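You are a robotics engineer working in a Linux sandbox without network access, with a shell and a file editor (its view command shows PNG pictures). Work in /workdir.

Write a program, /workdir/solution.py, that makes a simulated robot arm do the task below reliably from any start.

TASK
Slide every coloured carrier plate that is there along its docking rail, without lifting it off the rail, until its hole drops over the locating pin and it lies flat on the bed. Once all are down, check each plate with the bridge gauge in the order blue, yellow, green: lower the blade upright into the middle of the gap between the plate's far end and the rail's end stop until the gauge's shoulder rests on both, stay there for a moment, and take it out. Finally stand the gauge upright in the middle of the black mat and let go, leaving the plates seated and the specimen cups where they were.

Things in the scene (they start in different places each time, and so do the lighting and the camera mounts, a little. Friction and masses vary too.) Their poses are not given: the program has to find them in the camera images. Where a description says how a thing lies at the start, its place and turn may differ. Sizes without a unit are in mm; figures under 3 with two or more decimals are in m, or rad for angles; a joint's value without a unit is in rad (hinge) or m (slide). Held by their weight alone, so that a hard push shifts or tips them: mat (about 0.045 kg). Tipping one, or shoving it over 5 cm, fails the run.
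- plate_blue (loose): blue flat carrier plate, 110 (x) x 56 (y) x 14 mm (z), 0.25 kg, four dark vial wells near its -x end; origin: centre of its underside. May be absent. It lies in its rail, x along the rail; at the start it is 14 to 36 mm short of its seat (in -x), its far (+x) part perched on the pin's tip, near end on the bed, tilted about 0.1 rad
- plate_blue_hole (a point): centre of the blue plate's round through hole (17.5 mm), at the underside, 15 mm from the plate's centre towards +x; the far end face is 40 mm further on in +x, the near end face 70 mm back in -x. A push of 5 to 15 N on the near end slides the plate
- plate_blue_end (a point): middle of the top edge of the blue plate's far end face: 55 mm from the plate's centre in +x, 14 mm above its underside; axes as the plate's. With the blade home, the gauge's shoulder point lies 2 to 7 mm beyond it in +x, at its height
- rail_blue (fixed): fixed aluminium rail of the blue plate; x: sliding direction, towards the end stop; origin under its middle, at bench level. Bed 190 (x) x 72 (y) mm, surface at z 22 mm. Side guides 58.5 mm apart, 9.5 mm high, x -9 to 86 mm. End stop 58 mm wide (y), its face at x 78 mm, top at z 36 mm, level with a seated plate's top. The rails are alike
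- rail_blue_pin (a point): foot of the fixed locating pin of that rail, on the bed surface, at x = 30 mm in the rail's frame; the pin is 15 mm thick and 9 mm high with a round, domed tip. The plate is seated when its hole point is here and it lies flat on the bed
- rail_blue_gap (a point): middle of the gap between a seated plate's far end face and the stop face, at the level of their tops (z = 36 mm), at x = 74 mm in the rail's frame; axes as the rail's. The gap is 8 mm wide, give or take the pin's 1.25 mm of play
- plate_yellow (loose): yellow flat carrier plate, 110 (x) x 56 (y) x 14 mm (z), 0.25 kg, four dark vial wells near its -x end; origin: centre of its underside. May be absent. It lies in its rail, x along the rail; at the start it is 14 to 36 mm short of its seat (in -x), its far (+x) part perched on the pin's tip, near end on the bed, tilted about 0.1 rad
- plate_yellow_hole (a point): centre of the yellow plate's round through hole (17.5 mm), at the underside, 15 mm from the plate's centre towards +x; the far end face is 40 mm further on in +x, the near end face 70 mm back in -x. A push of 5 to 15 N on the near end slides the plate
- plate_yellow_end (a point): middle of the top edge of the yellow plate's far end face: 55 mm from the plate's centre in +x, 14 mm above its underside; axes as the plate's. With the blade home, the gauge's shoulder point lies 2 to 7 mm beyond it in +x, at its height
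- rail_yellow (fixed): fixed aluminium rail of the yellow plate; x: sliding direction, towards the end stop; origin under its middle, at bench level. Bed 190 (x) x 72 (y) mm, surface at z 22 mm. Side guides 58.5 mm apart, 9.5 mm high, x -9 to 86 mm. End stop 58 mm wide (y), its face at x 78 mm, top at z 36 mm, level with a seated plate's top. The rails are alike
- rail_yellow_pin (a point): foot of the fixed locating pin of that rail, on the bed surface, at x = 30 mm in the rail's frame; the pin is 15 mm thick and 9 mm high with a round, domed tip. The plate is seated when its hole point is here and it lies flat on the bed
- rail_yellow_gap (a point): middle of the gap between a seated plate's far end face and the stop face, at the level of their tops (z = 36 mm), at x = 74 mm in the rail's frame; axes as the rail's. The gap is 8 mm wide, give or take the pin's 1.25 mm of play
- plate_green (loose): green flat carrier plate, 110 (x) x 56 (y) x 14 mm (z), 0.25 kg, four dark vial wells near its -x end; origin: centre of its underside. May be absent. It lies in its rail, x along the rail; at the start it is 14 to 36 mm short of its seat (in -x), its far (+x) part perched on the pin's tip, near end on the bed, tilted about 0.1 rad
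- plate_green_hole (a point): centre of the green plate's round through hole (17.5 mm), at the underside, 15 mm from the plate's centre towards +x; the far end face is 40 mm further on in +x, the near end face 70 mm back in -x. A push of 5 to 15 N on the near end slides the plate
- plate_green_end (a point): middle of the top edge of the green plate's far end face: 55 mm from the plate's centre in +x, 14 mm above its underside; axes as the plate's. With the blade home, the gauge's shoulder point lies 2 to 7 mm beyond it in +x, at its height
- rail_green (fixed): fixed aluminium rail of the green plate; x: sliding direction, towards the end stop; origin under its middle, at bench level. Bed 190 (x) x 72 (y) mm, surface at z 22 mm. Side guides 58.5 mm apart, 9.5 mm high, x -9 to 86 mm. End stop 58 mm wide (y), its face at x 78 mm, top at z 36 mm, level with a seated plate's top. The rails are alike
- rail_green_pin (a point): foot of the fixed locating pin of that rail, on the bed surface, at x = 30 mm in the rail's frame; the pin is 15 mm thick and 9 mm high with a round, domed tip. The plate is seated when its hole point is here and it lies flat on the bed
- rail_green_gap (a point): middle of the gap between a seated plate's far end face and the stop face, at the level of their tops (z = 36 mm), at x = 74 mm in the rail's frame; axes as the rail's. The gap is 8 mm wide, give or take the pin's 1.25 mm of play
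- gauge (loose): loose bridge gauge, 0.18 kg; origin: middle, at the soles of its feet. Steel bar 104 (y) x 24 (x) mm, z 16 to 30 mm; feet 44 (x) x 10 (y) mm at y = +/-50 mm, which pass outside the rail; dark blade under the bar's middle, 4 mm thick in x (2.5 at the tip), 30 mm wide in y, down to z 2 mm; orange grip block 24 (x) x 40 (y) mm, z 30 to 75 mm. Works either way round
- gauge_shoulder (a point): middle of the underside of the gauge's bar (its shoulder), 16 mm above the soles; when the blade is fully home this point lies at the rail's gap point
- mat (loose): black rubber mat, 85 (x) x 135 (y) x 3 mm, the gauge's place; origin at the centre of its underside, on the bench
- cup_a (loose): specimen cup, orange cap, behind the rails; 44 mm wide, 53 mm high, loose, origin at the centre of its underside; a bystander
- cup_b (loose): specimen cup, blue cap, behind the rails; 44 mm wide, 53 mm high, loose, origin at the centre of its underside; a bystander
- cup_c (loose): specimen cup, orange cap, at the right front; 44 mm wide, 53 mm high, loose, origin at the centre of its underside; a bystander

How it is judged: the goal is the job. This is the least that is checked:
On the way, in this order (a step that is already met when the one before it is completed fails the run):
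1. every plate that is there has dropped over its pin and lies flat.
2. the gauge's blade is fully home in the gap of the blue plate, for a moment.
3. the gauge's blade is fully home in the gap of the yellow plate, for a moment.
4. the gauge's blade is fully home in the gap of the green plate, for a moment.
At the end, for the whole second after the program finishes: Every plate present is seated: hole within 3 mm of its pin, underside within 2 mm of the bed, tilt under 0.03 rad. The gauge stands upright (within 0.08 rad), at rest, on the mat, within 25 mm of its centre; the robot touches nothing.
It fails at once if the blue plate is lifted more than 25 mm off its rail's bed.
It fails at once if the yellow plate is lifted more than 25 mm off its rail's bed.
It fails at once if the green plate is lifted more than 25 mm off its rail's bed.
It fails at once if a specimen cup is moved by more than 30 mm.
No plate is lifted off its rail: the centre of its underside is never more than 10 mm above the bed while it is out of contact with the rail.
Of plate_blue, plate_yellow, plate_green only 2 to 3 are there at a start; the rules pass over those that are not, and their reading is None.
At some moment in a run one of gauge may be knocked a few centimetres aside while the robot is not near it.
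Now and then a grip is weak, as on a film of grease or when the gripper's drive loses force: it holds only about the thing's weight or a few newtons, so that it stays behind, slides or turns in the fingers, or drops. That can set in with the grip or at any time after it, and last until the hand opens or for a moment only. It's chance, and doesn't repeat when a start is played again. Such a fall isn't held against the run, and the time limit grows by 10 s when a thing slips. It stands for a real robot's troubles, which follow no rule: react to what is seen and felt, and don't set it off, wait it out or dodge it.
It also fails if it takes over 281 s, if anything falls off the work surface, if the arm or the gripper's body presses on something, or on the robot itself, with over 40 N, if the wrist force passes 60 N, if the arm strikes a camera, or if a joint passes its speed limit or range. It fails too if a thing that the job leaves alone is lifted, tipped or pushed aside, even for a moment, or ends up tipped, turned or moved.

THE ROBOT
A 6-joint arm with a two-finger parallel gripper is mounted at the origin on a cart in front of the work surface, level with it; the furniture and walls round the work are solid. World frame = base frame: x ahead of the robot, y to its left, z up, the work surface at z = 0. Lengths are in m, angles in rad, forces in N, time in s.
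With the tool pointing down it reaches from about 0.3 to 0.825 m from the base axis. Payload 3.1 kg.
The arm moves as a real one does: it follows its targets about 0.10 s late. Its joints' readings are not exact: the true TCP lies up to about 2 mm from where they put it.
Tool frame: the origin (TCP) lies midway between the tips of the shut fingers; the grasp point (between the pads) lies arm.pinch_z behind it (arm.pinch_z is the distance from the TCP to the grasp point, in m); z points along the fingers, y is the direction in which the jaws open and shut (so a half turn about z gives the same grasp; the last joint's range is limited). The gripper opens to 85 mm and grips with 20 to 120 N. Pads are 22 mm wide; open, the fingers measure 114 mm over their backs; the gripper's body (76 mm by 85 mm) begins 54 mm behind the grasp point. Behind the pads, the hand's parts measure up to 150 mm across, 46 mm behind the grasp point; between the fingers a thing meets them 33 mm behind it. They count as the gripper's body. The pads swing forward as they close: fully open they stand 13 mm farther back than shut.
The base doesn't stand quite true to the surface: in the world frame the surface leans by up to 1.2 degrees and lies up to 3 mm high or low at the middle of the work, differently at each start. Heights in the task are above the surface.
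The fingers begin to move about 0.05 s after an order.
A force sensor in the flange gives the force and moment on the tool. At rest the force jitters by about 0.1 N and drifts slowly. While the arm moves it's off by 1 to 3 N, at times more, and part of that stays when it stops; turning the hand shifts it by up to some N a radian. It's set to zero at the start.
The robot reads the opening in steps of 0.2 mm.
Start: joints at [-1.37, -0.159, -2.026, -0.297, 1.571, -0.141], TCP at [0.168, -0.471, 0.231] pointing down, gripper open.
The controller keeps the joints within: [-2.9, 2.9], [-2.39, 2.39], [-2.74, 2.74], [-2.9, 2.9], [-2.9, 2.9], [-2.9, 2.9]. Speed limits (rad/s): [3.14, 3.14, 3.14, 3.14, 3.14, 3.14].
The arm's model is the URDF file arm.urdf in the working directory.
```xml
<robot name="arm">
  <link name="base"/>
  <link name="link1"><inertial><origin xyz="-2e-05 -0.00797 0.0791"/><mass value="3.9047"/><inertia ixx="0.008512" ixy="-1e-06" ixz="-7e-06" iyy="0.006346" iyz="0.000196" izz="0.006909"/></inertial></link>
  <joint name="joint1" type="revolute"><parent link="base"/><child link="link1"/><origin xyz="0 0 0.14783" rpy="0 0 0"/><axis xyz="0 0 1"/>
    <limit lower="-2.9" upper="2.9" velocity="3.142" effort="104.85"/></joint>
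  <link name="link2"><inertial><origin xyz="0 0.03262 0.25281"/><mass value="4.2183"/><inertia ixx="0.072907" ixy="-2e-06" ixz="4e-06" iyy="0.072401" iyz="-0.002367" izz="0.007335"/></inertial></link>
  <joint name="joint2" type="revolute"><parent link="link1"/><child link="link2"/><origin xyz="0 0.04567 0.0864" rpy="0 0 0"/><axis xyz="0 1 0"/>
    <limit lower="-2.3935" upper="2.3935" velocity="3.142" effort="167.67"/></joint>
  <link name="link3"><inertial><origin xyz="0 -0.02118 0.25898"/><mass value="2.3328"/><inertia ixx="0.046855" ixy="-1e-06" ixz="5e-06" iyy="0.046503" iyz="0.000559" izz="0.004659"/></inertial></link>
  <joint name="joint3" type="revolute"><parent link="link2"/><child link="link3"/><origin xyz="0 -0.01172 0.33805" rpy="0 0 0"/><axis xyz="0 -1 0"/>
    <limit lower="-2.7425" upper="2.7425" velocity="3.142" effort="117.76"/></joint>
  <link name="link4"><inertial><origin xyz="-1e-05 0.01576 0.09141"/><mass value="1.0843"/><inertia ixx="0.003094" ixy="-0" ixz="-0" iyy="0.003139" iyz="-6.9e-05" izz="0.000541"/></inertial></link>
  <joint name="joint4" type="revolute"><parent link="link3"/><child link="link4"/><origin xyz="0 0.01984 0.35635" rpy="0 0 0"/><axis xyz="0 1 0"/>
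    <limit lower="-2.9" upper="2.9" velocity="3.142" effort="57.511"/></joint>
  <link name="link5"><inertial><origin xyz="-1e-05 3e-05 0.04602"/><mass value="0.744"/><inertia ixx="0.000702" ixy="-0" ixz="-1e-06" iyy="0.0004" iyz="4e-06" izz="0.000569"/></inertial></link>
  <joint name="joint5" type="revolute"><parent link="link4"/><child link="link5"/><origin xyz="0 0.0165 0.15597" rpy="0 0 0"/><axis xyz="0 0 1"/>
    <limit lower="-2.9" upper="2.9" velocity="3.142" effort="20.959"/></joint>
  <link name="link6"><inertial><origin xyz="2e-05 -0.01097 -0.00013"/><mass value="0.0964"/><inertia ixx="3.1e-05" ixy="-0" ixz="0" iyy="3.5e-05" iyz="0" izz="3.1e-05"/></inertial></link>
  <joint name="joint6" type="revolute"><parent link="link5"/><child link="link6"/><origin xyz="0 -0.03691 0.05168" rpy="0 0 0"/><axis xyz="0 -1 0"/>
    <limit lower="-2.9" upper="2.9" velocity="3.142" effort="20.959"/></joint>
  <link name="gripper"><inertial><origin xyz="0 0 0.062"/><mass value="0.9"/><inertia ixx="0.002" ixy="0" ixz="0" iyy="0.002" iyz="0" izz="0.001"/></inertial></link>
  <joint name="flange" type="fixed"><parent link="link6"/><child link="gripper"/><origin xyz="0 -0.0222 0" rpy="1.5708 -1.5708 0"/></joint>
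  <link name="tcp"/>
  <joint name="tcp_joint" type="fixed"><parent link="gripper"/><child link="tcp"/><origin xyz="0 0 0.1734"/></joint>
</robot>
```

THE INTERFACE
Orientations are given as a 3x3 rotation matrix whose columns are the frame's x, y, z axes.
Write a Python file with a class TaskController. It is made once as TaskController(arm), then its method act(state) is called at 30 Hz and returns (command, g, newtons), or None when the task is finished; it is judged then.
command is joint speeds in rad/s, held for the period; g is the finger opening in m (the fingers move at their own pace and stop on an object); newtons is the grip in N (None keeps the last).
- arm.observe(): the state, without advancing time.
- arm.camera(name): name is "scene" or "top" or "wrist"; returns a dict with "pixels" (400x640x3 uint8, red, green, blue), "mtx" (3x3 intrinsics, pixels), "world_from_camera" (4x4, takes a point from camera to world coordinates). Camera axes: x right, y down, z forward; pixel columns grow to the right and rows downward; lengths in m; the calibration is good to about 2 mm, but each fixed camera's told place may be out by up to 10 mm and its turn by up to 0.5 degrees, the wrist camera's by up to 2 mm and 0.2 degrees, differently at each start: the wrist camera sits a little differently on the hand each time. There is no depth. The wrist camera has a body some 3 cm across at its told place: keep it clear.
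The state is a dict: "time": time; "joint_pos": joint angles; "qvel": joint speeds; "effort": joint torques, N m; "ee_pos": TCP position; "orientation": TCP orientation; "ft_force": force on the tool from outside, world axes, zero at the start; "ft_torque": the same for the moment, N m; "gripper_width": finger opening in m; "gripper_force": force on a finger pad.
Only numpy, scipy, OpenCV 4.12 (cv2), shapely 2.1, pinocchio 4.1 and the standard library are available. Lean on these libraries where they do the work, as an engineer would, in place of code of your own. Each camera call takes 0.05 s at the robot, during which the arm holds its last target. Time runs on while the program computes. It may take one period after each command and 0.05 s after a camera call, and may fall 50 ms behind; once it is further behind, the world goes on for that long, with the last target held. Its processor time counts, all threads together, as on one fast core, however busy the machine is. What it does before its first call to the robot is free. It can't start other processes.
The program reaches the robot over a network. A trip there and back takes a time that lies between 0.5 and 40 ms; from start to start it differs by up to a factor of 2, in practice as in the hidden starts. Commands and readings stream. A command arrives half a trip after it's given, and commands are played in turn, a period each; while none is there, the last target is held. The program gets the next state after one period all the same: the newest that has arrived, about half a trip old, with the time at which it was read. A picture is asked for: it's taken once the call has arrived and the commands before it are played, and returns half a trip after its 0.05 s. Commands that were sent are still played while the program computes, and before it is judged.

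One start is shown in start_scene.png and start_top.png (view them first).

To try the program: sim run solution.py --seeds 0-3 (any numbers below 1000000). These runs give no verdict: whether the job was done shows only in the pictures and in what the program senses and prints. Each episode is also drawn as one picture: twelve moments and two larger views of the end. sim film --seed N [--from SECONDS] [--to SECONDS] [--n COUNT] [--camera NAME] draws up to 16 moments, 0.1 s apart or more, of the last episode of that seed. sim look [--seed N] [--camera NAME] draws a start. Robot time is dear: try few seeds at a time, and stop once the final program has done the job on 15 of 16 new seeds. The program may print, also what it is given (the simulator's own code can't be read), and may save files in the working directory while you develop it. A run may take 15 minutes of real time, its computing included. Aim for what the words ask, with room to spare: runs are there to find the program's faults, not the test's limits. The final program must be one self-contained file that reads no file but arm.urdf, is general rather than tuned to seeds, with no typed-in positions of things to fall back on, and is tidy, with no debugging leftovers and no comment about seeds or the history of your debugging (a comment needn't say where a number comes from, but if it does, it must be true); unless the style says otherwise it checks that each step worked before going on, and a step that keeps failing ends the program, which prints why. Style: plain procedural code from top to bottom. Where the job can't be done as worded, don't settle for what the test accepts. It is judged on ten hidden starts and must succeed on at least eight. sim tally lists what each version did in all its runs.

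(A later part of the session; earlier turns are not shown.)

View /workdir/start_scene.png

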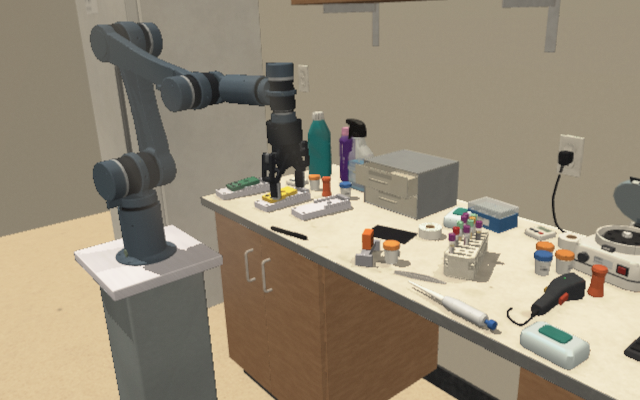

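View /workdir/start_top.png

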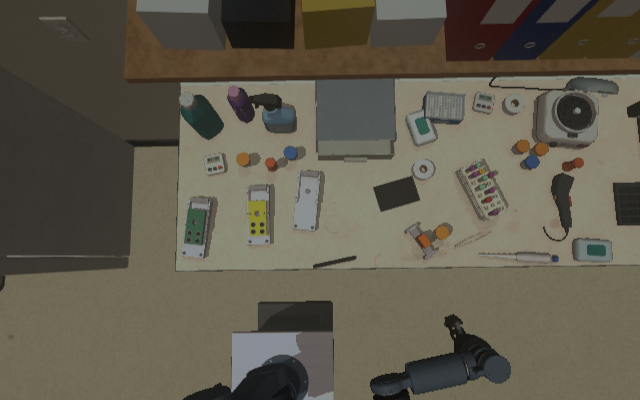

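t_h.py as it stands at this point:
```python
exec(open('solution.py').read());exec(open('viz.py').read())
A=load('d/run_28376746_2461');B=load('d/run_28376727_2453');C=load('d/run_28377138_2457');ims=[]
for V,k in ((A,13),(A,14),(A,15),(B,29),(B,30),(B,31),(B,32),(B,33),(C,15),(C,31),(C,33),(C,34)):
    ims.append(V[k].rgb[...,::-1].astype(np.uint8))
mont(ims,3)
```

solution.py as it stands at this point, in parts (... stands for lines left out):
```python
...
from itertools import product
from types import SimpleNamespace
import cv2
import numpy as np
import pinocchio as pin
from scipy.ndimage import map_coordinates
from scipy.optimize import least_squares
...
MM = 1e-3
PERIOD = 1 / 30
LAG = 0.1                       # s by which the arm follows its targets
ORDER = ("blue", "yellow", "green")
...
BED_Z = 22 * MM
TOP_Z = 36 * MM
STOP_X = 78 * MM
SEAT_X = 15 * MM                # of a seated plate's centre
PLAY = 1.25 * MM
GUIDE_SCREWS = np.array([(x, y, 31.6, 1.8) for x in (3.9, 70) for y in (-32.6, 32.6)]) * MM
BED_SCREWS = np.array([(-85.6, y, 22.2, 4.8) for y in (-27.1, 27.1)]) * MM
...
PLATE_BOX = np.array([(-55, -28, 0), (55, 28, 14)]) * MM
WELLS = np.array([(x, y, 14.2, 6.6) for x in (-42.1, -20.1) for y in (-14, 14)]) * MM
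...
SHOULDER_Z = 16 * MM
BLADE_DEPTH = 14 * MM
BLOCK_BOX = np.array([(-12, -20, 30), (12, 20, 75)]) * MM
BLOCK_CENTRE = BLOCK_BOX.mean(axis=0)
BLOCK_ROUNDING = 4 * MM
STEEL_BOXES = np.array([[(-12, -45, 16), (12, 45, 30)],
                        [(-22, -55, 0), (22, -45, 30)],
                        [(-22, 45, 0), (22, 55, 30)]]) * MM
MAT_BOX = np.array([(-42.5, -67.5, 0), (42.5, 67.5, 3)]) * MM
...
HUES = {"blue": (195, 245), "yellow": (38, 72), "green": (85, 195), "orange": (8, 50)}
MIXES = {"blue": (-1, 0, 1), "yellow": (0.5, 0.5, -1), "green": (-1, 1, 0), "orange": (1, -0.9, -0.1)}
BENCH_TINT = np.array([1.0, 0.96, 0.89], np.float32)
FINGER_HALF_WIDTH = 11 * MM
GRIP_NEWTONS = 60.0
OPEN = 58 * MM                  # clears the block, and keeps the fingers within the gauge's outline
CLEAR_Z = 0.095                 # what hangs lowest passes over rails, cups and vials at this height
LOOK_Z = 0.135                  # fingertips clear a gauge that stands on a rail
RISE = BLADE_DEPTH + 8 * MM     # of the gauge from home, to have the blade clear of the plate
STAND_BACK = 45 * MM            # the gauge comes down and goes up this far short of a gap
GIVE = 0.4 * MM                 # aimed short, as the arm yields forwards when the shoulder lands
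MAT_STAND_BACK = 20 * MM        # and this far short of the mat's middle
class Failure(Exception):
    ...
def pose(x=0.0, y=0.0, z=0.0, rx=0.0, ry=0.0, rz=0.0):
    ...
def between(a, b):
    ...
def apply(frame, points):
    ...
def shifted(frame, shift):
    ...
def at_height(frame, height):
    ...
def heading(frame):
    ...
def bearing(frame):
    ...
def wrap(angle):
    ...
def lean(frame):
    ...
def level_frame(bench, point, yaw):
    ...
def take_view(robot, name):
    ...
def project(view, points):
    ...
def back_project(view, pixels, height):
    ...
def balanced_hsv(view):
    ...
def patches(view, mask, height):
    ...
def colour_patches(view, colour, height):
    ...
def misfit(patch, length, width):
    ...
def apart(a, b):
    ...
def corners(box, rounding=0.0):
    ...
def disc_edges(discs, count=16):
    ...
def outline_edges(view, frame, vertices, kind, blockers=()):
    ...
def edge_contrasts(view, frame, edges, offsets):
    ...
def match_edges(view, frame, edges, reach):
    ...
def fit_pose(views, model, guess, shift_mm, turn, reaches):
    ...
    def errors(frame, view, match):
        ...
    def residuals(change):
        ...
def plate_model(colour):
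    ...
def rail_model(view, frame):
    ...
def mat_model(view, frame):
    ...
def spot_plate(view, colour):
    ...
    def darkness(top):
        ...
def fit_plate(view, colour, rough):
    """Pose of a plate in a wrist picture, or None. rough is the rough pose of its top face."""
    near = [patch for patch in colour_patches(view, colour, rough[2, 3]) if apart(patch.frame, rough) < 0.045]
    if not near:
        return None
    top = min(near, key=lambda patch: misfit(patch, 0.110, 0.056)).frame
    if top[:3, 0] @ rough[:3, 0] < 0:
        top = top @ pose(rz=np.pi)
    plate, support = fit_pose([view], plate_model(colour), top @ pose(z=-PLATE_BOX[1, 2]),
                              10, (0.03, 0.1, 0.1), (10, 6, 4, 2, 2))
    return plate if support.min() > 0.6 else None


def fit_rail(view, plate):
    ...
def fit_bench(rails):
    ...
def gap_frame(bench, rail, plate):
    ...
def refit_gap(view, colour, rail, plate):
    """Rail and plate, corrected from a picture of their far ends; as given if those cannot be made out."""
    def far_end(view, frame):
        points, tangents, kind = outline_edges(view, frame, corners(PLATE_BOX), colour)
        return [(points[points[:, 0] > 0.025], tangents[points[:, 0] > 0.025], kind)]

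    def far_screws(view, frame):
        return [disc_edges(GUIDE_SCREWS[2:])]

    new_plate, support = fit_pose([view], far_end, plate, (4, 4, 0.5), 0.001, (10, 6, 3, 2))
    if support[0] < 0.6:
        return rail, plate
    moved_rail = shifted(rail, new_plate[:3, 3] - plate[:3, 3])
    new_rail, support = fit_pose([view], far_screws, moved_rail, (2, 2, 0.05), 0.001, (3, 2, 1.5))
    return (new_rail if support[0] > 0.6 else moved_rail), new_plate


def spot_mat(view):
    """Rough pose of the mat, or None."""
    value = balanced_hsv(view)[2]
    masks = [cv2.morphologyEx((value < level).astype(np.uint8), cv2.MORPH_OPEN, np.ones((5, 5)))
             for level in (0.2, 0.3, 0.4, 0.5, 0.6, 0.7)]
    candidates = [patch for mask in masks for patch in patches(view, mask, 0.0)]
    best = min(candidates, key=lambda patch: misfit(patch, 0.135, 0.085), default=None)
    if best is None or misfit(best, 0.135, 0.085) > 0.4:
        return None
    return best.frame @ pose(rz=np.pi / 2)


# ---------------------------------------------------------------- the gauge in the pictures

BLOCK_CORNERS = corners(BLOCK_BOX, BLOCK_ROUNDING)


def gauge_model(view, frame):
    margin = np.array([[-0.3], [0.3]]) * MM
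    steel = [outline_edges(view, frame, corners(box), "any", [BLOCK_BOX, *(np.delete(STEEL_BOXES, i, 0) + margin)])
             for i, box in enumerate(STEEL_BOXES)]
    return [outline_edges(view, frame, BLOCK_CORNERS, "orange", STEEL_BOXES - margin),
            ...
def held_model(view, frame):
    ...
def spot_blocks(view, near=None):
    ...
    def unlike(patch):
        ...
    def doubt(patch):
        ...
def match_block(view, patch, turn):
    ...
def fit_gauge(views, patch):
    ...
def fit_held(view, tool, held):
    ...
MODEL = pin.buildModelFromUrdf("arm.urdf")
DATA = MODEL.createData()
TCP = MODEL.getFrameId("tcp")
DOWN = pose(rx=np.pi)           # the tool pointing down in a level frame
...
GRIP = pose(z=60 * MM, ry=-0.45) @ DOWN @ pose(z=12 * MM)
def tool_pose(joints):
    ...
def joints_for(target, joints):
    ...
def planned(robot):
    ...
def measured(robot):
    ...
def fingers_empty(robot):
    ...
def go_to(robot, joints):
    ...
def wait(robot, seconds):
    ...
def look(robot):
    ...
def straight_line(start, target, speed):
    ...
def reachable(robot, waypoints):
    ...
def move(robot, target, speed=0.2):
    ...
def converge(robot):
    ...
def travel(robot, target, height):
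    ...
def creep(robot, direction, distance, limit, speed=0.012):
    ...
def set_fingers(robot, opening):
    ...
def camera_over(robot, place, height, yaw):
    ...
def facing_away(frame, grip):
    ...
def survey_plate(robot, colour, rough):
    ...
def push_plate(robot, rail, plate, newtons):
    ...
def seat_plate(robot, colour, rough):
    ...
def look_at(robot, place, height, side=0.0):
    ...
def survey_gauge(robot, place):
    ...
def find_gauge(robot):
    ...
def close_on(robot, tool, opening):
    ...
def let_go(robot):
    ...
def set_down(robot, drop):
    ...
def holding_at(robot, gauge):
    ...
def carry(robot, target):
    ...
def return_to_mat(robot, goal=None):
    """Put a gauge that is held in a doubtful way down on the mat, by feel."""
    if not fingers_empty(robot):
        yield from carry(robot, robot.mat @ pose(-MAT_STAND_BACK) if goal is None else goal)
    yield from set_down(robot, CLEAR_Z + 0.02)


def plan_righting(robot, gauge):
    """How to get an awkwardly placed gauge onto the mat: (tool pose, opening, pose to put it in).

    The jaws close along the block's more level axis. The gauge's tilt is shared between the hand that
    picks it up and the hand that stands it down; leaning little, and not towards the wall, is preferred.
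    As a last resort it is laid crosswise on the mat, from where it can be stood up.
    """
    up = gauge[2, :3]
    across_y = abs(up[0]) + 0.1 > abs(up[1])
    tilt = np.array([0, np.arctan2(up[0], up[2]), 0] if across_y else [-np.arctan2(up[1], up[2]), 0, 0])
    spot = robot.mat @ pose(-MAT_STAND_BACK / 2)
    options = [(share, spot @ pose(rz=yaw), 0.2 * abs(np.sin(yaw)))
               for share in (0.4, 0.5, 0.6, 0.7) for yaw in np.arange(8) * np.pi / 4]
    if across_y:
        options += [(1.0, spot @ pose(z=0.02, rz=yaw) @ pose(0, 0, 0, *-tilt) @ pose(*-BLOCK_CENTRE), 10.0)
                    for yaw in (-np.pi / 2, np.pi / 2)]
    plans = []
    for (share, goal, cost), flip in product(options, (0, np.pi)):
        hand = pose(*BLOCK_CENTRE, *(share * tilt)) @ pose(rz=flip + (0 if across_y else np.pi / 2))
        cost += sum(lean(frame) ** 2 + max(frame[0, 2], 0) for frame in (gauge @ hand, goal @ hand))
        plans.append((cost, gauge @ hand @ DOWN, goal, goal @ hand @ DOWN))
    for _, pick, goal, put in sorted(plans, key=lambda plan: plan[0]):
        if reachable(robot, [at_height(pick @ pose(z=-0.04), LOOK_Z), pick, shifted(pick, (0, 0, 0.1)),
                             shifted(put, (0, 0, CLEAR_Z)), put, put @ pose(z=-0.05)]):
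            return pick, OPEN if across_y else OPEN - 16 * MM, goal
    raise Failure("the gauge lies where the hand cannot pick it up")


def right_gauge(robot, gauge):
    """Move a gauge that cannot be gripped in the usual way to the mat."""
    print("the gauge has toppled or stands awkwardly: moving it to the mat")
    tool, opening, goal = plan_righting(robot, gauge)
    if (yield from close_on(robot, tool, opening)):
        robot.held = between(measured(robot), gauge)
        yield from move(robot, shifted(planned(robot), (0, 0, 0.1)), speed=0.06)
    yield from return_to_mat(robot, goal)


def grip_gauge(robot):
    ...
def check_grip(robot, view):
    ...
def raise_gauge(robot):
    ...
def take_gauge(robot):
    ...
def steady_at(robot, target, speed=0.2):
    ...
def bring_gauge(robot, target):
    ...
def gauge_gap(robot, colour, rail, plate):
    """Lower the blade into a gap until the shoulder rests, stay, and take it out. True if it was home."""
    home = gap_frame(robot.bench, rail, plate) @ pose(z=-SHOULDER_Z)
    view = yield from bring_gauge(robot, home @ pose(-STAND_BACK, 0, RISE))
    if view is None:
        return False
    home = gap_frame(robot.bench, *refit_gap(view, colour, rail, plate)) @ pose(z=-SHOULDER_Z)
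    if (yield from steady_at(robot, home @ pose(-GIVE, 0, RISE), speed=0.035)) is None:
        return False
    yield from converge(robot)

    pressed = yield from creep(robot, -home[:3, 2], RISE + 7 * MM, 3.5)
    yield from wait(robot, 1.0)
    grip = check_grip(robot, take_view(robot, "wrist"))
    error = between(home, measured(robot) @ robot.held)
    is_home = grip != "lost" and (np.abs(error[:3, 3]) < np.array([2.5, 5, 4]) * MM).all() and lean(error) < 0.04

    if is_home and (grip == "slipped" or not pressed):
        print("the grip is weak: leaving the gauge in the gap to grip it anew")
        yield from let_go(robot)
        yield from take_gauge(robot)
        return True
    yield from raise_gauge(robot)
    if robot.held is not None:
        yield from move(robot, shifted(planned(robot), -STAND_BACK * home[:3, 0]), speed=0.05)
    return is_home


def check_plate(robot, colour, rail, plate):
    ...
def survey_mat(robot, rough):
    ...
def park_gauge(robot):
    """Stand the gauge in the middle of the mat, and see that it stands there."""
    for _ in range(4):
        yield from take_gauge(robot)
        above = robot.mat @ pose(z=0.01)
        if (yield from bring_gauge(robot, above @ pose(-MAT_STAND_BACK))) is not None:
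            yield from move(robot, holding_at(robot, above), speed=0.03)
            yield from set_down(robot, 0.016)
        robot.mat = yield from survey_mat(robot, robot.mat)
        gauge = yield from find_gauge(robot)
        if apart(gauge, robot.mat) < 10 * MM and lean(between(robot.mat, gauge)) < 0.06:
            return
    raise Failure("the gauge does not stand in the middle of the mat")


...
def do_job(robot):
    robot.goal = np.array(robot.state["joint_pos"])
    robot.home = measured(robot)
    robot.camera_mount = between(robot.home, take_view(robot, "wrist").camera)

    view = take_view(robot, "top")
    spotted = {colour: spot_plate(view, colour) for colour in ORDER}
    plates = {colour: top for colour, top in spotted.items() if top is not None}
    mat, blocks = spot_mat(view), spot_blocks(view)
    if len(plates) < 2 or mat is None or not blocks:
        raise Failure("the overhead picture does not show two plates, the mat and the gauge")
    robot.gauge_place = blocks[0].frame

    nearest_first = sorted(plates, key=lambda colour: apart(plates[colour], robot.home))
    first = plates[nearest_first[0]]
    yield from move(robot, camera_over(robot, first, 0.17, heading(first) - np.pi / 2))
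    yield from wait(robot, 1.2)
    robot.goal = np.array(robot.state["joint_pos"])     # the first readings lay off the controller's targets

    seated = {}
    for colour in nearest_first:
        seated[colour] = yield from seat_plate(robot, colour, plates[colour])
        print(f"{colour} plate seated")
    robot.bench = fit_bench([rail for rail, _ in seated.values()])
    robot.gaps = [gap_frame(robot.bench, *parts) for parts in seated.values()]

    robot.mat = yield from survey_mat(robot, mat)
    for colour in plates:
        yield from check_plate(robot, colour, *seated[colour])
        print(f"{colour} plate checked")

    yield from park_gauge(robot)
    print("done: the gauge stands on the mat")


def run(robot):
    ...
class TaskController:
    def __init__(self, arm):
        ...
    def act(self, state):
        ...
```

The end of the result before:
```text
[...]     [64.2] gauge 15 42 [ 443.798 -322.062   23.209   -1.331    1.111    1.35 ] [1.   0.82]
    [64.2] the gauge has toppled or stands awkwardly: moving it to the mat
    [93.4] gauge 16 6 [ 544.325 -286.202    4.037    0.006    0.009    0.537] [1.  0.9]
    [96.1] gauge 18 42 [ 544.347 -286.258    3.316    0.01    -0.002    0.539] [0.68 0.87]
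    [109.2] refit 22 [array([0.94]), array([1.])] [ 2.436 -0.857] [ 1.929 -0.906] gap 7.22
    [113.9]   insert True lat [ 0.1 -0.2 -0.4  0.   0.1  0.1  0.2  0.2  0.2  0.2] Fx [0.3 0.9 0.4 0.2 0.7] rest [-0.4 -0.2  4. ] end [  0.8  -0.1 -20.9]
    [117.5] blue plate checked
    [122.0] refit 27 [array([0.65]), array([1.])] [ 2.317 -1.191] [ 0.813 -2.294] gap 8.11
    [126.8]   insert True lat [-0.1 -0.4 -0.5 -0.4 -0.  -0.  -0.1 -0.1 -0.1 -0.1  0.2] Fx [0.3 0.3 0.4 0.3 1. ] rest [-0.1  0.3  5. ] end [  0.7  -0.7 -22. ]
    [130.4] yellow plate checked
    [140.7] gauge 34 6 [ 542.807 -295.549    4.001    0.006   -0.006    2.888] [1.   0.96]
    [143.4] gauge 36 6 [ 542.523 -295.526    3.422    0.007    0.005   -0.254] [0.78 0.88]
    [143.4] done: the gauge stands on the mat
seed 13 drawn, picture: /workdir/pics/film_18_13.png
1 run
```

```bash
cd /workdir; sim film --seed 15 --from 84 --to 89.4 --n 6 --camera wrist; cat > t_h.py <<'E'
exec(open('solution.py').read());exec(open('viz.py').read())
B=load('d/run_29793463_2701');v=B[27]
cv2.imwrite('m.png',cv2.resize(v.rgb[120:260,220:420,::-1].astype(np.uint8),None,fx=6,fy=6,interpolation=cv2.INTER_CUBIC))
E
python t_h.py
```

View /workdir/pics/film_17_15.png

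View /workdir/m.png

```text
picture: /workdir/pics/part_4_15.png
```

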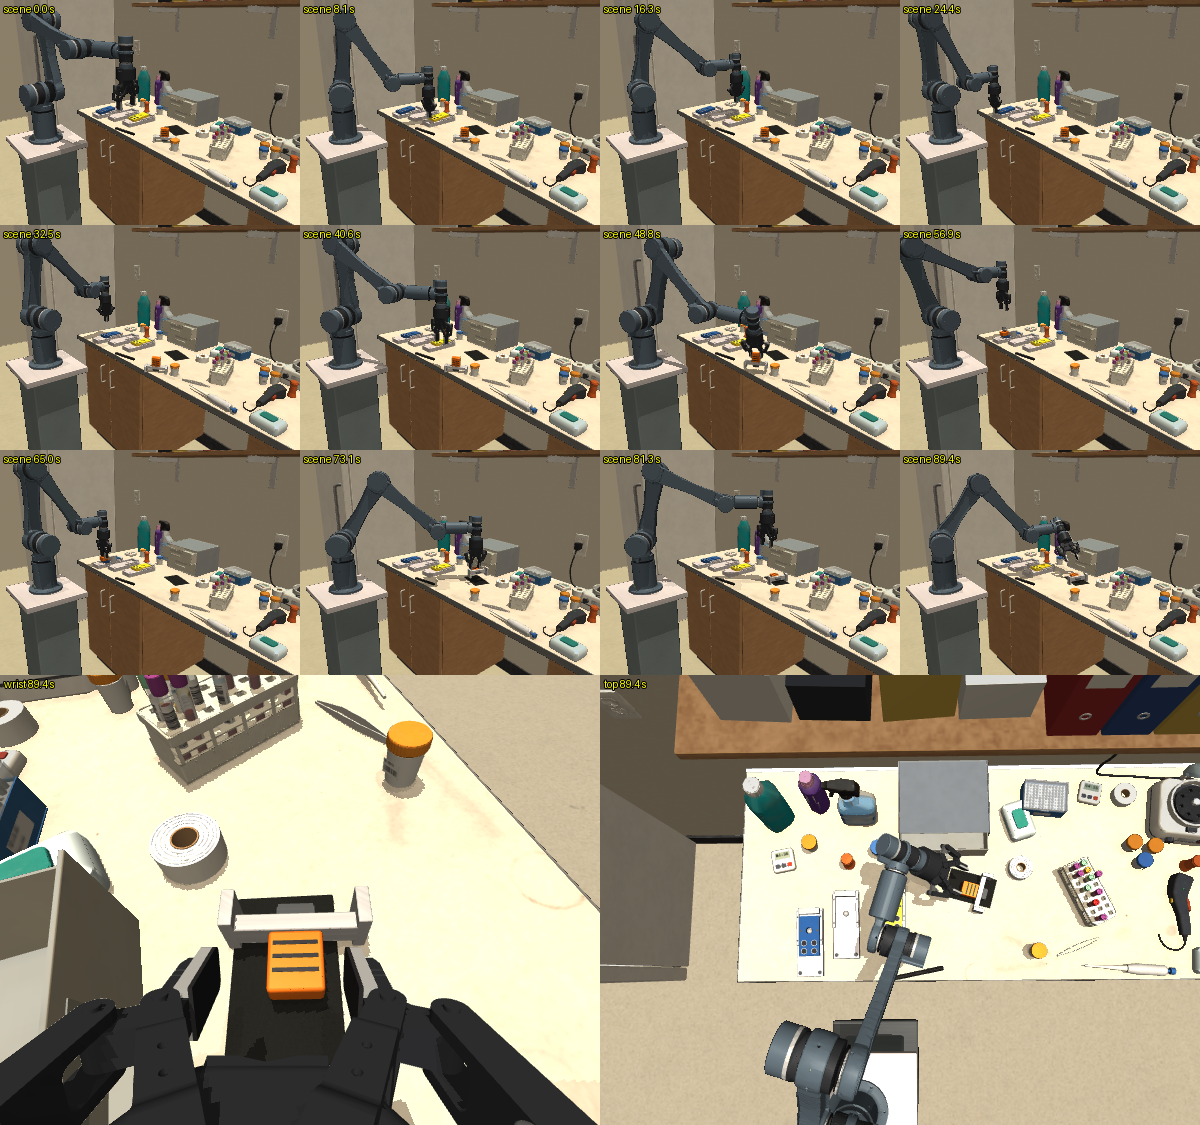

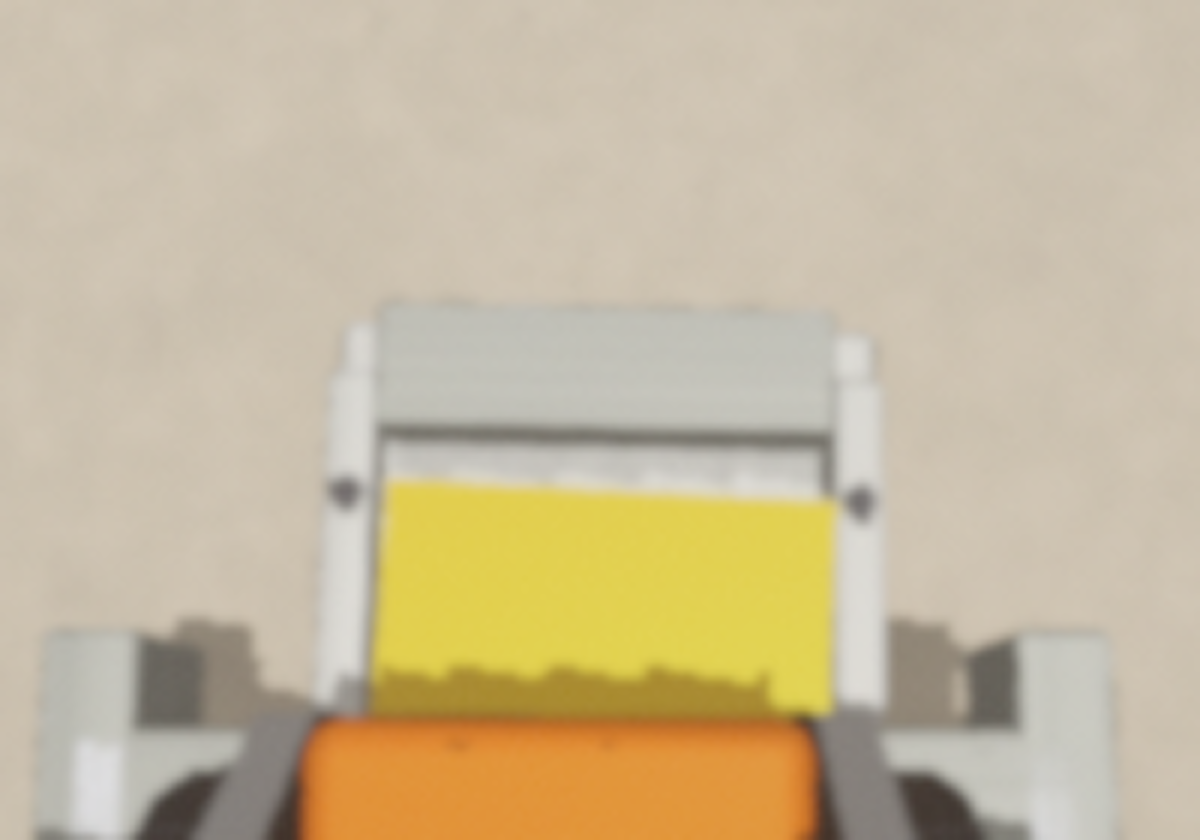

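```bash
cd /workdir; python - <<'E'
exec(open('ed.py').read());load_('solution.py')
rep("plate, (4, 4, 0.5), 0.001, (10, 6, 3, 2))","plate, (4, 4, 0.5), (0.001, 0.001, 0.02), (10, 6, 3, 2))")
rep("    moved_rail = shifted(rail, new_plate[:3, 3] - plate[:3, 3])\n","    end = (PLATE_BOX[1, 0], 0, 0)\n    moved_rail = shifted(rail, apply(new_plate, end) - apply(plate, end))\n")
rep("def plan_righting(robot, gauge):","def plan_righting(robot, gauge, may_lay=True):")
rep("(tool pose, opening, pose to put it in).","(tool pose, opening, pose to put it in), or None.")
rep("it is laid crosswise on the mat, from where it can be stood up.","it is laid on the mat, turned so that it can be stood up from there.")
cut("    if across_y:\n        options +=","    plans = []",'''    if across_y and may_lay:
        for way in (-2.3, -2.0, 2.0, 2.3):
            yaw = way + np.pi * (up[0] > 0)
            lying = pose(*spot[:3, 3], rz=yaw) @ pose(0, 0, 0.02, *-tilt) @ pose(*-BLOCK_CENTRE)
            if plan_righting(robot, lying, may_lay=False):
                options.append((1.0, lying, 10.0))
''')
rep('''    raise Failure("the gauge lies where the hand cannot pick it up")
''','''    return None
''')
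rep('''    tool, opening, goal = plan_righting(robot, gauge)
''','''    plan = plan_righting(robot, gauge, may_lay=False) or plan_righting(robot, gauge, may_lay=True)
    if plan is None:
        raise Failure("the gauge lies where the hand cannot pick it up")
    tool, opening, goal = plan
''')
rep("def plan_righting(robot, gauge, may_lay=True):","def plan_righting(robot, gauge, may_lay):")
rep("As a last resort it is laid","With may_lay, as a last resort it is laid")
rep("options.append((1.0, lying, 10.0))","options.append((1.0, lying, 10.0 - abs(way)))")
save()
E
cat > t_p2.py <<'E'
exec(open('solution.py').read());exec(open('viz.py').read())
import time
V=load('d/run_28376727_2453');q0=np.array([0,.2,-2.,-.6,1.57,0])
for m in ((.6,-.33),(.46,-.44),(.48,-.26),(.55,-.5),(.63,-.28)):
  r=SimpleNamespace(camera_mount=between(V[0].tool,V[0].camera),mat=pose(*m,.003,rz=-.2))
  for p,f in (([.47,.2,.03],0),([.51,.02,.03],np.pi)):
    g=pose(*p,rz=np.arctan2(p[1],p[0])+np.pi)@pose(ry=1.65)@pose(rz=f)@pose(*-BLOCK_CENTRE)
    r.goal=joints_for(camera_over(r,pose(*p),LOOK_Z,0),q0);t=time.time();pl=plan_righting(r,g,True)
    print(m,None if pl is None else pl[2][:3,2].round(2),round(time.time()-t,1))
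E
python t_p2.py
mk(){ (cat solution.py; echo "DROPS=$2"; cat devtail.py) > $1; }
mk devC.py "[('steady_at',1,0,.4,.055)]"; sim run devC.py --seeds 15
```

```text
(0.6, -0.33) [-0.66 -0.74 -0.08] 1.3
(0.6, -0.33) [-0.66 -0.74 -0.08] 1.2
(0.46, -0.44) [-0.66 -0.74 -0.08] 1.5
(0.46, -0.44) [-0.66 -0.74 -0.08] 1.4
(0.48, -0.26) [-0.66 -0.74 -0.08] 1.3
(0.48, -0.26) [-0.66 -0.74 -0.08] 1.2
(0.55, -0.5) [-0.66 -0.74 -0.08] 1.5
(0.55, -0.5) [-0.66 -0.74 -0.08] 1.4
(0.63, -0.28) [-0.66 -0.74 -0.08] 1.3
(0.63, -0.28) [-0.66 -0.74 -0.08] 1.3
seed 15: ran (165.1 s, 8.28 s of it while the program computed)
  peaks (forces smoothed over 0.04 s; joint_speed as a share of its limit): {'wrist_N': 18.35, 'joint_speed': 0.65}
  printed:
    [0.0] d/run_30084379_2803
    [16.9] rail 3 [521.428 -95.94   -2.481   0.018  -0.008  -0.015] [1. 1.] plate [16.221  0.238 21.82  -0.003 -0.01  -0.002]
    [16.9] yellow plate seated
    [32.0] rail 5 [455.15  134.818   0.94    0.014  -0.009   0.026] [1. 1.] plate [16.059 -0.335 20.948  0.002 -0.004  0.002]
    [32.0] blue plate seated
    [32.0] bench [ 0.     0.    -5.107  0.017 -0.008 -0.   ]
    [37.7] gauge 7 42 [ 375.777 -411.801  -11.033   -0.004    0.037    0.682] [0.68 0.64]
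    [41.4] gauge 9 42 [ 379.009 -409.748   -8.009    0.021    0.005    0.684] [0.76 0.75]
    [52.7] INJECT steady_at 1 0 0.4
    [53.5] lost hold of the gauge
    [54.9] the blade did not get home at the blue plate
    [56.5] gauge 13 42 [472.387 135.206  36.866   1.988  -0.038  -2.235] [0.93 0.67]
    [60.1] gauge 15 42 [475.65  134.299  49.936   2.19    0.07   -2.197] [0.91 0.86]
    [60.1] the gauge has toppled or stands awkwardly: moving it to the mat
    [80.5] gauge 16 42 [ 636.465 -275.178   23.932    1.788    0.659   -1.618] [0.98 0.76]
    [84.1] gauge 18 42 [ 634.942 -275.042   17.138    1.67     0.76    -1.769] [0.89 0.81]
    [84.1] the gauge has toppled or stands awkwardly: moving it to the mat
    [115.3] gauge 19 6 [ 598.42  -312.406   -1.482    0.02    -0.012    0.489] [1.   0.86]
    [118.0] gauge 21 6 [ 598.501 -312.748   -1.769    0.02    -0.01     0.489] [0.78 0.85]
    [129.5] refit 25 [array([0.92]), array([1.])] [-0.847  2.099] [-1.259  1.838] gap 7.24
    [134.2]   insert True lat [ 0.  -0.3 -0.3 -0.1  0.   0.1  0.1  0.1  0.1  0.1] Fx [ 0.7  0.3 -0.   0.  -0.3] rest [-0.5  0.4  5.4] end [  1.   -0.5 -20.4]
    [137.7] blue plate checked
    [141.8] refit 30 [array([0.94]), array([1.])] [-1.     1.991] [-1.117  1.663] gap 6.89
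    [146.6]   insert True lat [-0.  -0.3 -0.4 -0.2 -0.1 -0.1 -0.   0.  -0.   0.   0.3] Fx [ 0.4 -0.   0.1 -0.3  0.1] rest [-0.3  0.6  5.5] end [  0.8  -0.5 -22. ]
    [150.2] yellow plate checked
    [160.8] gauge 37 6 [ 607.942 -317.588   -1.283   -0.005   -0.027    2.864] [1.   0.83]
    [163.5] gauge 39 6 [ 608.025 -318.095   -0.855    0.      -0.024    2.865] [0.84 0.9 ]
    [163.5] done: the gauge stands on the mat
seed 15 drawn, picture: /workdir/pics/film_19_15.png
1 run
```

```bash
cd /workdir; python - <<'E'
exec(open('ed.py').read());load_('solution.py')
rep("pose(0, 0, 0.02, *-tilt) @ pose(*-BLOCK_CENTRE)","pose(0, 0, 0.02, *-tilt) @ pose(z=-BLOCK_BOX[0, 2])")
rep('''    robot.goal = np.array(robot.state["joint_pos"])     # the first readings lay off the controller's targets
''','''    robot.goal = np.array(robot.state["joint_pos"])     # only now have the joints caught up with their targets
''')
rep('''        print(f"{colour} plate seated")
''','''        print(f"{colour} plate seated, its hole {(between(*seated[colour])[0, 3] - SEAT_X) / MM:+.1f} mm from the pin")
''')
rep('''        yield from check_plate(robot, colour, *seated[colour])
        print(f"{colour} plate checked")
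''','''        yield from check_plate(robot, colour, *seated[colour])
''')
rep('''and lean(error) < 0.04

''','''and lean(error) < 0.04
    if is_home:
        print(f"{colour} plate checked, the blade {error[0, 3] / MM:+.1f} mm from the middle of the gap, "
              f"the shoulder {error[2, 3] / MM:+.1f} mm from its top")

''')
rep('''lean(between(robot.mat, gauge)) < 0.06:
''','''lean(between(robot.mat, gauge)) < 0.06:
            print(f"the gauge stands {apart(gauge, robot.mat) / MM:.1f} mm from the middle of the mat")
''')
rep('print("done: the gauge stands on the mat")','print("done")')
rep("MM = 1e-3\n","MM = 1e-3\n")
rep('''BLOCK_CORNERS = corners(BLOCK_BOX, BLOCK_ROUNDING)
''','''BLOCK_CORNERS = corners(BLOCK_BOX, BLOCK_ROUNDING)
''')
save()
E
awk 'length>120{print FILENAME": "FNR": "length}' solution.py; wc -l solution.py; sed -n '1,70p' solution.py; sed -n '/^def plan_righting/,/^def grip_gauge/p' solution.py; python t_p2.py | head -3
for r in 100-101 102-103 104-105 106-107; do sim run solution.py --seeds $r > d/out_$r.txt & done; wait; cat d/out_10*.txt
```

```text
1014 solution.py
"""Seat the carrier plates on their pins, check each with the bridge gauge, park the gauge on the mat.

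The overhead camera gives rough places. The wrist camera gives exact poses, by fitting each part's
edges. Contacts are felt with the force sensor. Every routine that moves the arm is a generator
that yields one command per period, so the job reads from top to bottom in do_job().
Poses are 4x4 matrices; lengths are in m.
"""
from itertools import product
from types import SimpleNamespace

import cv2
import numpy as np
import pinocchio as pin
from scipy.ndimage import map_coordinates
from scipy.optimize import least_squares

cv2.setNumThreads(1)

MM = 1e-3
PERIOD = 1 / 30
LAG = 0.1                       # s by which the arm follows its targets
ORDER = ("blue", "yellow", "green")

# Rail, in its own frame. The screws (x, y, z, radius) were measured in wrist pictures.
BED_Z = 22 * MM
TOP_Z = 36 * MM
STOP_X = 78 * MM
SEAT_X = 15 * MM                # of a seated plate's centre
PLAY = 1.25 * MM
GUIDE_SCREWS = np.array([(x, y, 31.6, 1.8) for x in (3.9, 70) for y in (-32.6, 32.6)]) * MM
BED_SCREWS = np.array([(-85.6, y, 22.2, 4.8) for y in (-27.1, 27.1)]) * MM

# Plate, in its own frame. The wells were measured in wrist pictures.
PLATE_BOX = np.array([(-55, -28, 0), (55, 28, 14)]) * MM
WELLS = np.array([(x, y, 14.2, 6.6) for x in (-42.1, -20.1) for y in (-14, 14)]) * MM

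# Gauge, in its own frame: the grip block, then the bar and the two feet.
SHOULDER_Z = 16 * MM
BLADE_DEPTH = 14 * MM
BLOCK_BOX = np.array([(-12, -20, 30), (12, 20, 75)]) * MM
BLOCK_CENTRE = BLOCK_BOX.mean(axis=0)
BLOCK_ROUNDING = 4 * MM
STEEL_BOXES = np.array([[(-12, -45, 16), (12, 45, 30)],
                        [(-22, -55, 0), (22, -45, 30)],
                        [(-22, 45, 0), (22, 55, 30)]]) * MM

MAT_BOX = np.array([(-42.5, -67.5, 0), (42.5, 67.5, 3)]) * MM

# Per colour: hue range in degrees, and the mix of red, green and blue in which it stands out.
HUES = {"blue": (195, 245), "yellow": (38, 72), "green": (85, 195), "orange": (8, 50)}
MIXES = {"blue": (-1, 0, 1), "yellow": (0.5, 0.5, -1), "green": (-1, 1, 0), "orange": (1, -0.9, -0.1)}
BENCH_TINT = np.array([1.0, 0.96, 0.89], np.float32)

FINGER_HALF_WIDTH = 11 * MM
GRIP_NEWTONS = 60.0
OPEN = 58 * MM                  # clears the block, and keeps the fingers within the gauge's outline
CLEAR_Z = 0.095                 # what hangs lowest passes over rails, cups and vials at this height
LOOK_Z = 0.135                  # fingertips clear a gauge that stands on a rail
RISE = BLADE_DEPTH + 8 * MM     # of the gauge from home, to have the blade clear of the plate
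STAND_BACK = 45 * MM            # the gauge comes down and goes up this far short of a gap
GIVE = 0.4 * MM                 # aimed short, as the arm yields forwards when the shoulder lands
MAT_STAND_BACK = 20 * MM        # and this far short of the mat's middle


class Failure(Exception):
    """A step that kept failing."""


# ---------------------------------------------------------------- poses

def plan_righting(robot, gauge, may_lay):
    """How to get an awkwardly placed gauge onto the mat: (tool pose, opening, pose to put it in), or None.

    The jaws close along the block's more level axis. The gauge's tilt is shared between the hand that
    picks it up and the hand that stands it down; leaning little, and not towards the wall, is preferred.
    With may_lay, as a last resort it is laid on the mat, turned so that it can be stood up from there.
    """
    up = gauge[2, :3]
    across_y = abs(up[0]) + 0.1 > abs(up[1])
    tilt = np.array([0, np.arctan2(up[0], up[2]), 0] if across_y else [-np.arctan2(up[1], up[2]), 0, 0])
    spot = robot.mat @ pose(-MAT_STAND_BACK / 2)
    options = [(share, spot @ pose(rz=yaw), 0.2 * abs(np.sin(yaw)))
               for share in (0.4, 0.5, 0.6, 0.7) for yaw in np.arange(8) * np.pi / 4]
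    if across_y and may_lay:
        for way in (-2.3, -2.0, 2.0, 2.3):
            yaw = way + np.pi * (up[0] > 0)
            lying = pose(*spot[:3, 3], rz=yaw) @ pose(0, 0, 0.02, *-tilt) @ pose(z=-BLOCK_BOX[0, 2])
            if plan_righting(robot, lying, may_lay=False):
                options.append((1.0, lying, 10.0 - abs(way)))
    plans = []
    for (share, goal, cost), flip in product(options, (0, np.pi)):
        hand = pose(*BLOCK_CENTRE, *(share * tilt)) @ pose(rz=flip + (0 if across_y else np.pi / 2))
        cost += sum(lean(frame) ** 2 + max(frame[0, 2], 0) for frame in (gauge @ hand, goal @ hand))
        plans.append((cost, gauge @ hand @ DOWN, goal, goal @ hand @ DOWN))
    for _, pick, goal, put in sorted(plans, key=lambda plan: plan[0]):
        if reachable(robot, [at_height(pick @ pose(z=-0.04), LOOK_Z), pick, shifted(pick, (0, 0, 0.1)),
                             shifted(put, (0, 0, CLEAR_Z)), put, put @ pose(z=-0.05)]):
            return pick, OPEN if across_y else OPEN - 16 * MM, goal
    return None


def right_gauge(robot, gauge):
    """Move a gauge that cannot be gripped in the usual way to the mat."""
    print("the gauge has toppled or stands awkwardly: moving it to the mat")
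    plan = plan_righting(robot, gauge, may_lay=False) or plan_righting(robot, gauge, may_lay=True)
    if plan is None:
        raise Failure("the gauge lies where the hand cannot pick it up")
    tool, opening, goal = plan
    if (yield from close_on(robot, tool, opening)):
        robot.held = between(measured(robot), gauge)
        yield from move(robot, shifted(planned(robot), (0, 0, 0.1)), speed=0.06)
    yield from return_to_mat(robot, goal)


def grip_gauge(robot):
(0.6, -0.33) [-0.66 -0.74 -0.08] 1.2
(0.6, -0.33) [-0.66 -0.74 -0.08] 1.2
(0.46, -0.44) [-0.66 -0.74 -0.08] 1.5
seed 100: ran (114.82 s, 0.74 s of it while the program computed)
  peaks (forces smoothed over 0.04 s; joint_speed as a share of its limit): {'wrist_N': 15.13, 'joint_speed': 0.65}
  printed:
    yellow plate seated, its hole +1.3 mm from the pin
    blue plate seated, its hole +1.3 mm from the pin
    green plate seated, its hole +1.3 mm from the pin
    blue plate checked, the blade +0.5 mm from the middle of the gap, the shoulder +0.5 mm from its top
    yellow plate checked, the blade +0.1 mm from the middle of the gap, the shoulder -0.4 mm from its top
    green plate checked, the blade +1.1 mm from the middle of the gap, the shoulder -0.0 mm from its top
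    the gauge stands 1.2 mm from the middle of the mat
    done
seed 101: ran (85.49 s, 1.9 s of it while the program computed)
  peaks (forces smoothed over 0.04 s; joint_speed as a share of its limit): {'wrist_N': 17.11, 'joint_speed': 0.64}
  printed:
    yellow plate seated, its hole +1.1 mm from the pin
    blue plate seated, its hole +1.1 mm from the pin
    blue plate checked, the blade +0.6 mm from the middle of the gap, the shoulder +1.0 mm from its top
    yellow plate checked, the blade +0.6 mm from the middle of the gap, the shoulder +0.1 mm from its top
    the gauge stands 1.3 mm from the middle of the mat
    done
seed 100 drawn, picture: /workdir/pics/film_25_100.png
seed 101 drawn, picture: /workdir/pics/film_25_101.png
2 run
seed 102: ran (127.61 s, 4.18 s of it while the program computed)
  peaks (forces smoothed over 0.04 s; joint_speed as a share of its limit): {'wrist_N': 21.49, 'joint_speed': 0.65}
  printed:
    blue plate seated, its hole +1.3 mm from the pin
    yellow plate seated, its hole +1.4 mm from the pin
    the gauge has slipped in the fingers
    blue plate checked, the blade +0.6 mm from the middle of the gap, the shoulder +1.9 mm from its top
    yellow plate checked, the blade +1.0 mm from the middle of the gap, the shoulder +0.9 mm from its top
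    the gauge stands 1.4 mm from the middle of the mat
    done
seed 103: ran (121.46 s, 2.66 s of it while the program computed)
  peaks (forces smoothed over 0.04 s; joint_speed as a share of its limit): {'wrist_N': 16.5, 'joint_speed': 0.65}
  printed:
    yellow plate seated, its hole +1.2 mm from the pin
    blue plate seated, its hole +1.2 mm from the pin
    green plate seated, its hole +1.1 mm from the pin
    blue plate checked, the blade +0.7 mm from the middle of the gap, the shoulder +0.5 mm from its top
    yellow plate checked, the blade +0.6 mm from the middle of the gap, the shoulder +0.2 mm from its top
    green plate checked, the blade +0.9 mm from the middle of the gap, the shoulder +0.8 mm from its top
    the gauge stands 1.3 mm from the middle of the mat
    done
seed 102 drawn, picture: /workdir/pics/film_24_102.png
seed 103 drawn, picture: /workdir/pics/film_24_103.png
2 run
seed 104: ran (85.33 s, 0.71 s of it while the program computed)
  peaks (forces smoothed over 0.04 s; joint_speed as a share of its limit): {'wrist_N': 16.91, 'joint_speed': 0.65}
  printed:
    yellow plate seated, its hole +1.3 mm from the pin
    green plate seated, its hole +1.3 mm from the pin
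    yellow plate checked, the blade +0.3 mm from the middle of the gap, the shoulder -0.6 mm from its top
    green plate checked, the blade +0.7 mm from the middle of the gap, the shoulder -0.2 mm from its top
    the gauge stands 2.1 mm from the middle of the mat
    done
seed 105: ran (127.92 s, 10.54 s of it while the program computed)
  peaks (forces smoothed over 0.04 s; joint_speed as a share of its limit): {'wrist_N': 17.82, 'joint_speed': 0.67}
  printed:
    green plate seated, its hole +1.3 mm from the pin
    blue plate seated, its hole +1.2 mm from the pin
    the gauge has slipped in the fingers
    blue plate checked, the blade +0.7 mm from the middle of the gap, the shoulder +1.3 mm from its top
    green plate checked, the blade +0.7 mm from the middle of the gap, the shoulder +1.3 mm from its top
    the gauge stands 1.6 mm from the middle of the mat
    done
seed 104 drawn, picture: /workdir/pics/film_21_104.png
seed 105 drawn, picture: /workdir/pics/film_21_105.png
2 run
seed 106: ran (115.71 s, 0.84 s of it while the program computed)
  peaks (forces smoothed over 0.04 s; joint_speed as a share of its limit): {'wrist_N': 19.42, 'joint_speed': 0.65}
  printed:
    green plate seated, its hole +1.3 mm from the pin
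    yellow plate seated, its hole +1.2 mm from the pin
    blue plate seated, its hole +1.3 mm from the pin
    blue plate checked, the blade +0.7 mm from the middle of the gap, the shoulder +0.3 mm from its top
    yellow plate checked, the blade +0.4 mm from the middle of the gap, the shoulder -0.1 mm from its top
    green plate checked, the blade +0.4 mm from the middle of the gap, the shoulder +0.5 mm from its top
    the gauge stands 1.3 mm from the middle of the mat
    done
seed 107: ran (88.77 s, 2.92 s of it while the program computed)
  peaks (forces smoothed over 0.04 s; joint_speed as a share of its limit): {'wrist_N': 17.94, 'joint_speed': 0.64}
  printed:
    yellow plate seated, its hole +1.3 mm from the pin
    green plate seated, its hole +1.3 mm from the pin
    yellow plate checked, the blade -0.2 mm from the middle of the gap, the shoulder -2.4 mm from its top
    the gauge has slipped in the fingers
    green plate checked, the blade -0.1 mm from the middle of the gap, the shoulder +0.1 mm from its top
    the gauge stands 1.3 mm from the middle of the mat
    done
seed 106 drawn, picture: /workdir/pics/film_27_106.png
seed 107 drawn, picture: /workdir/pics/film_27_107.png
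2 run
```

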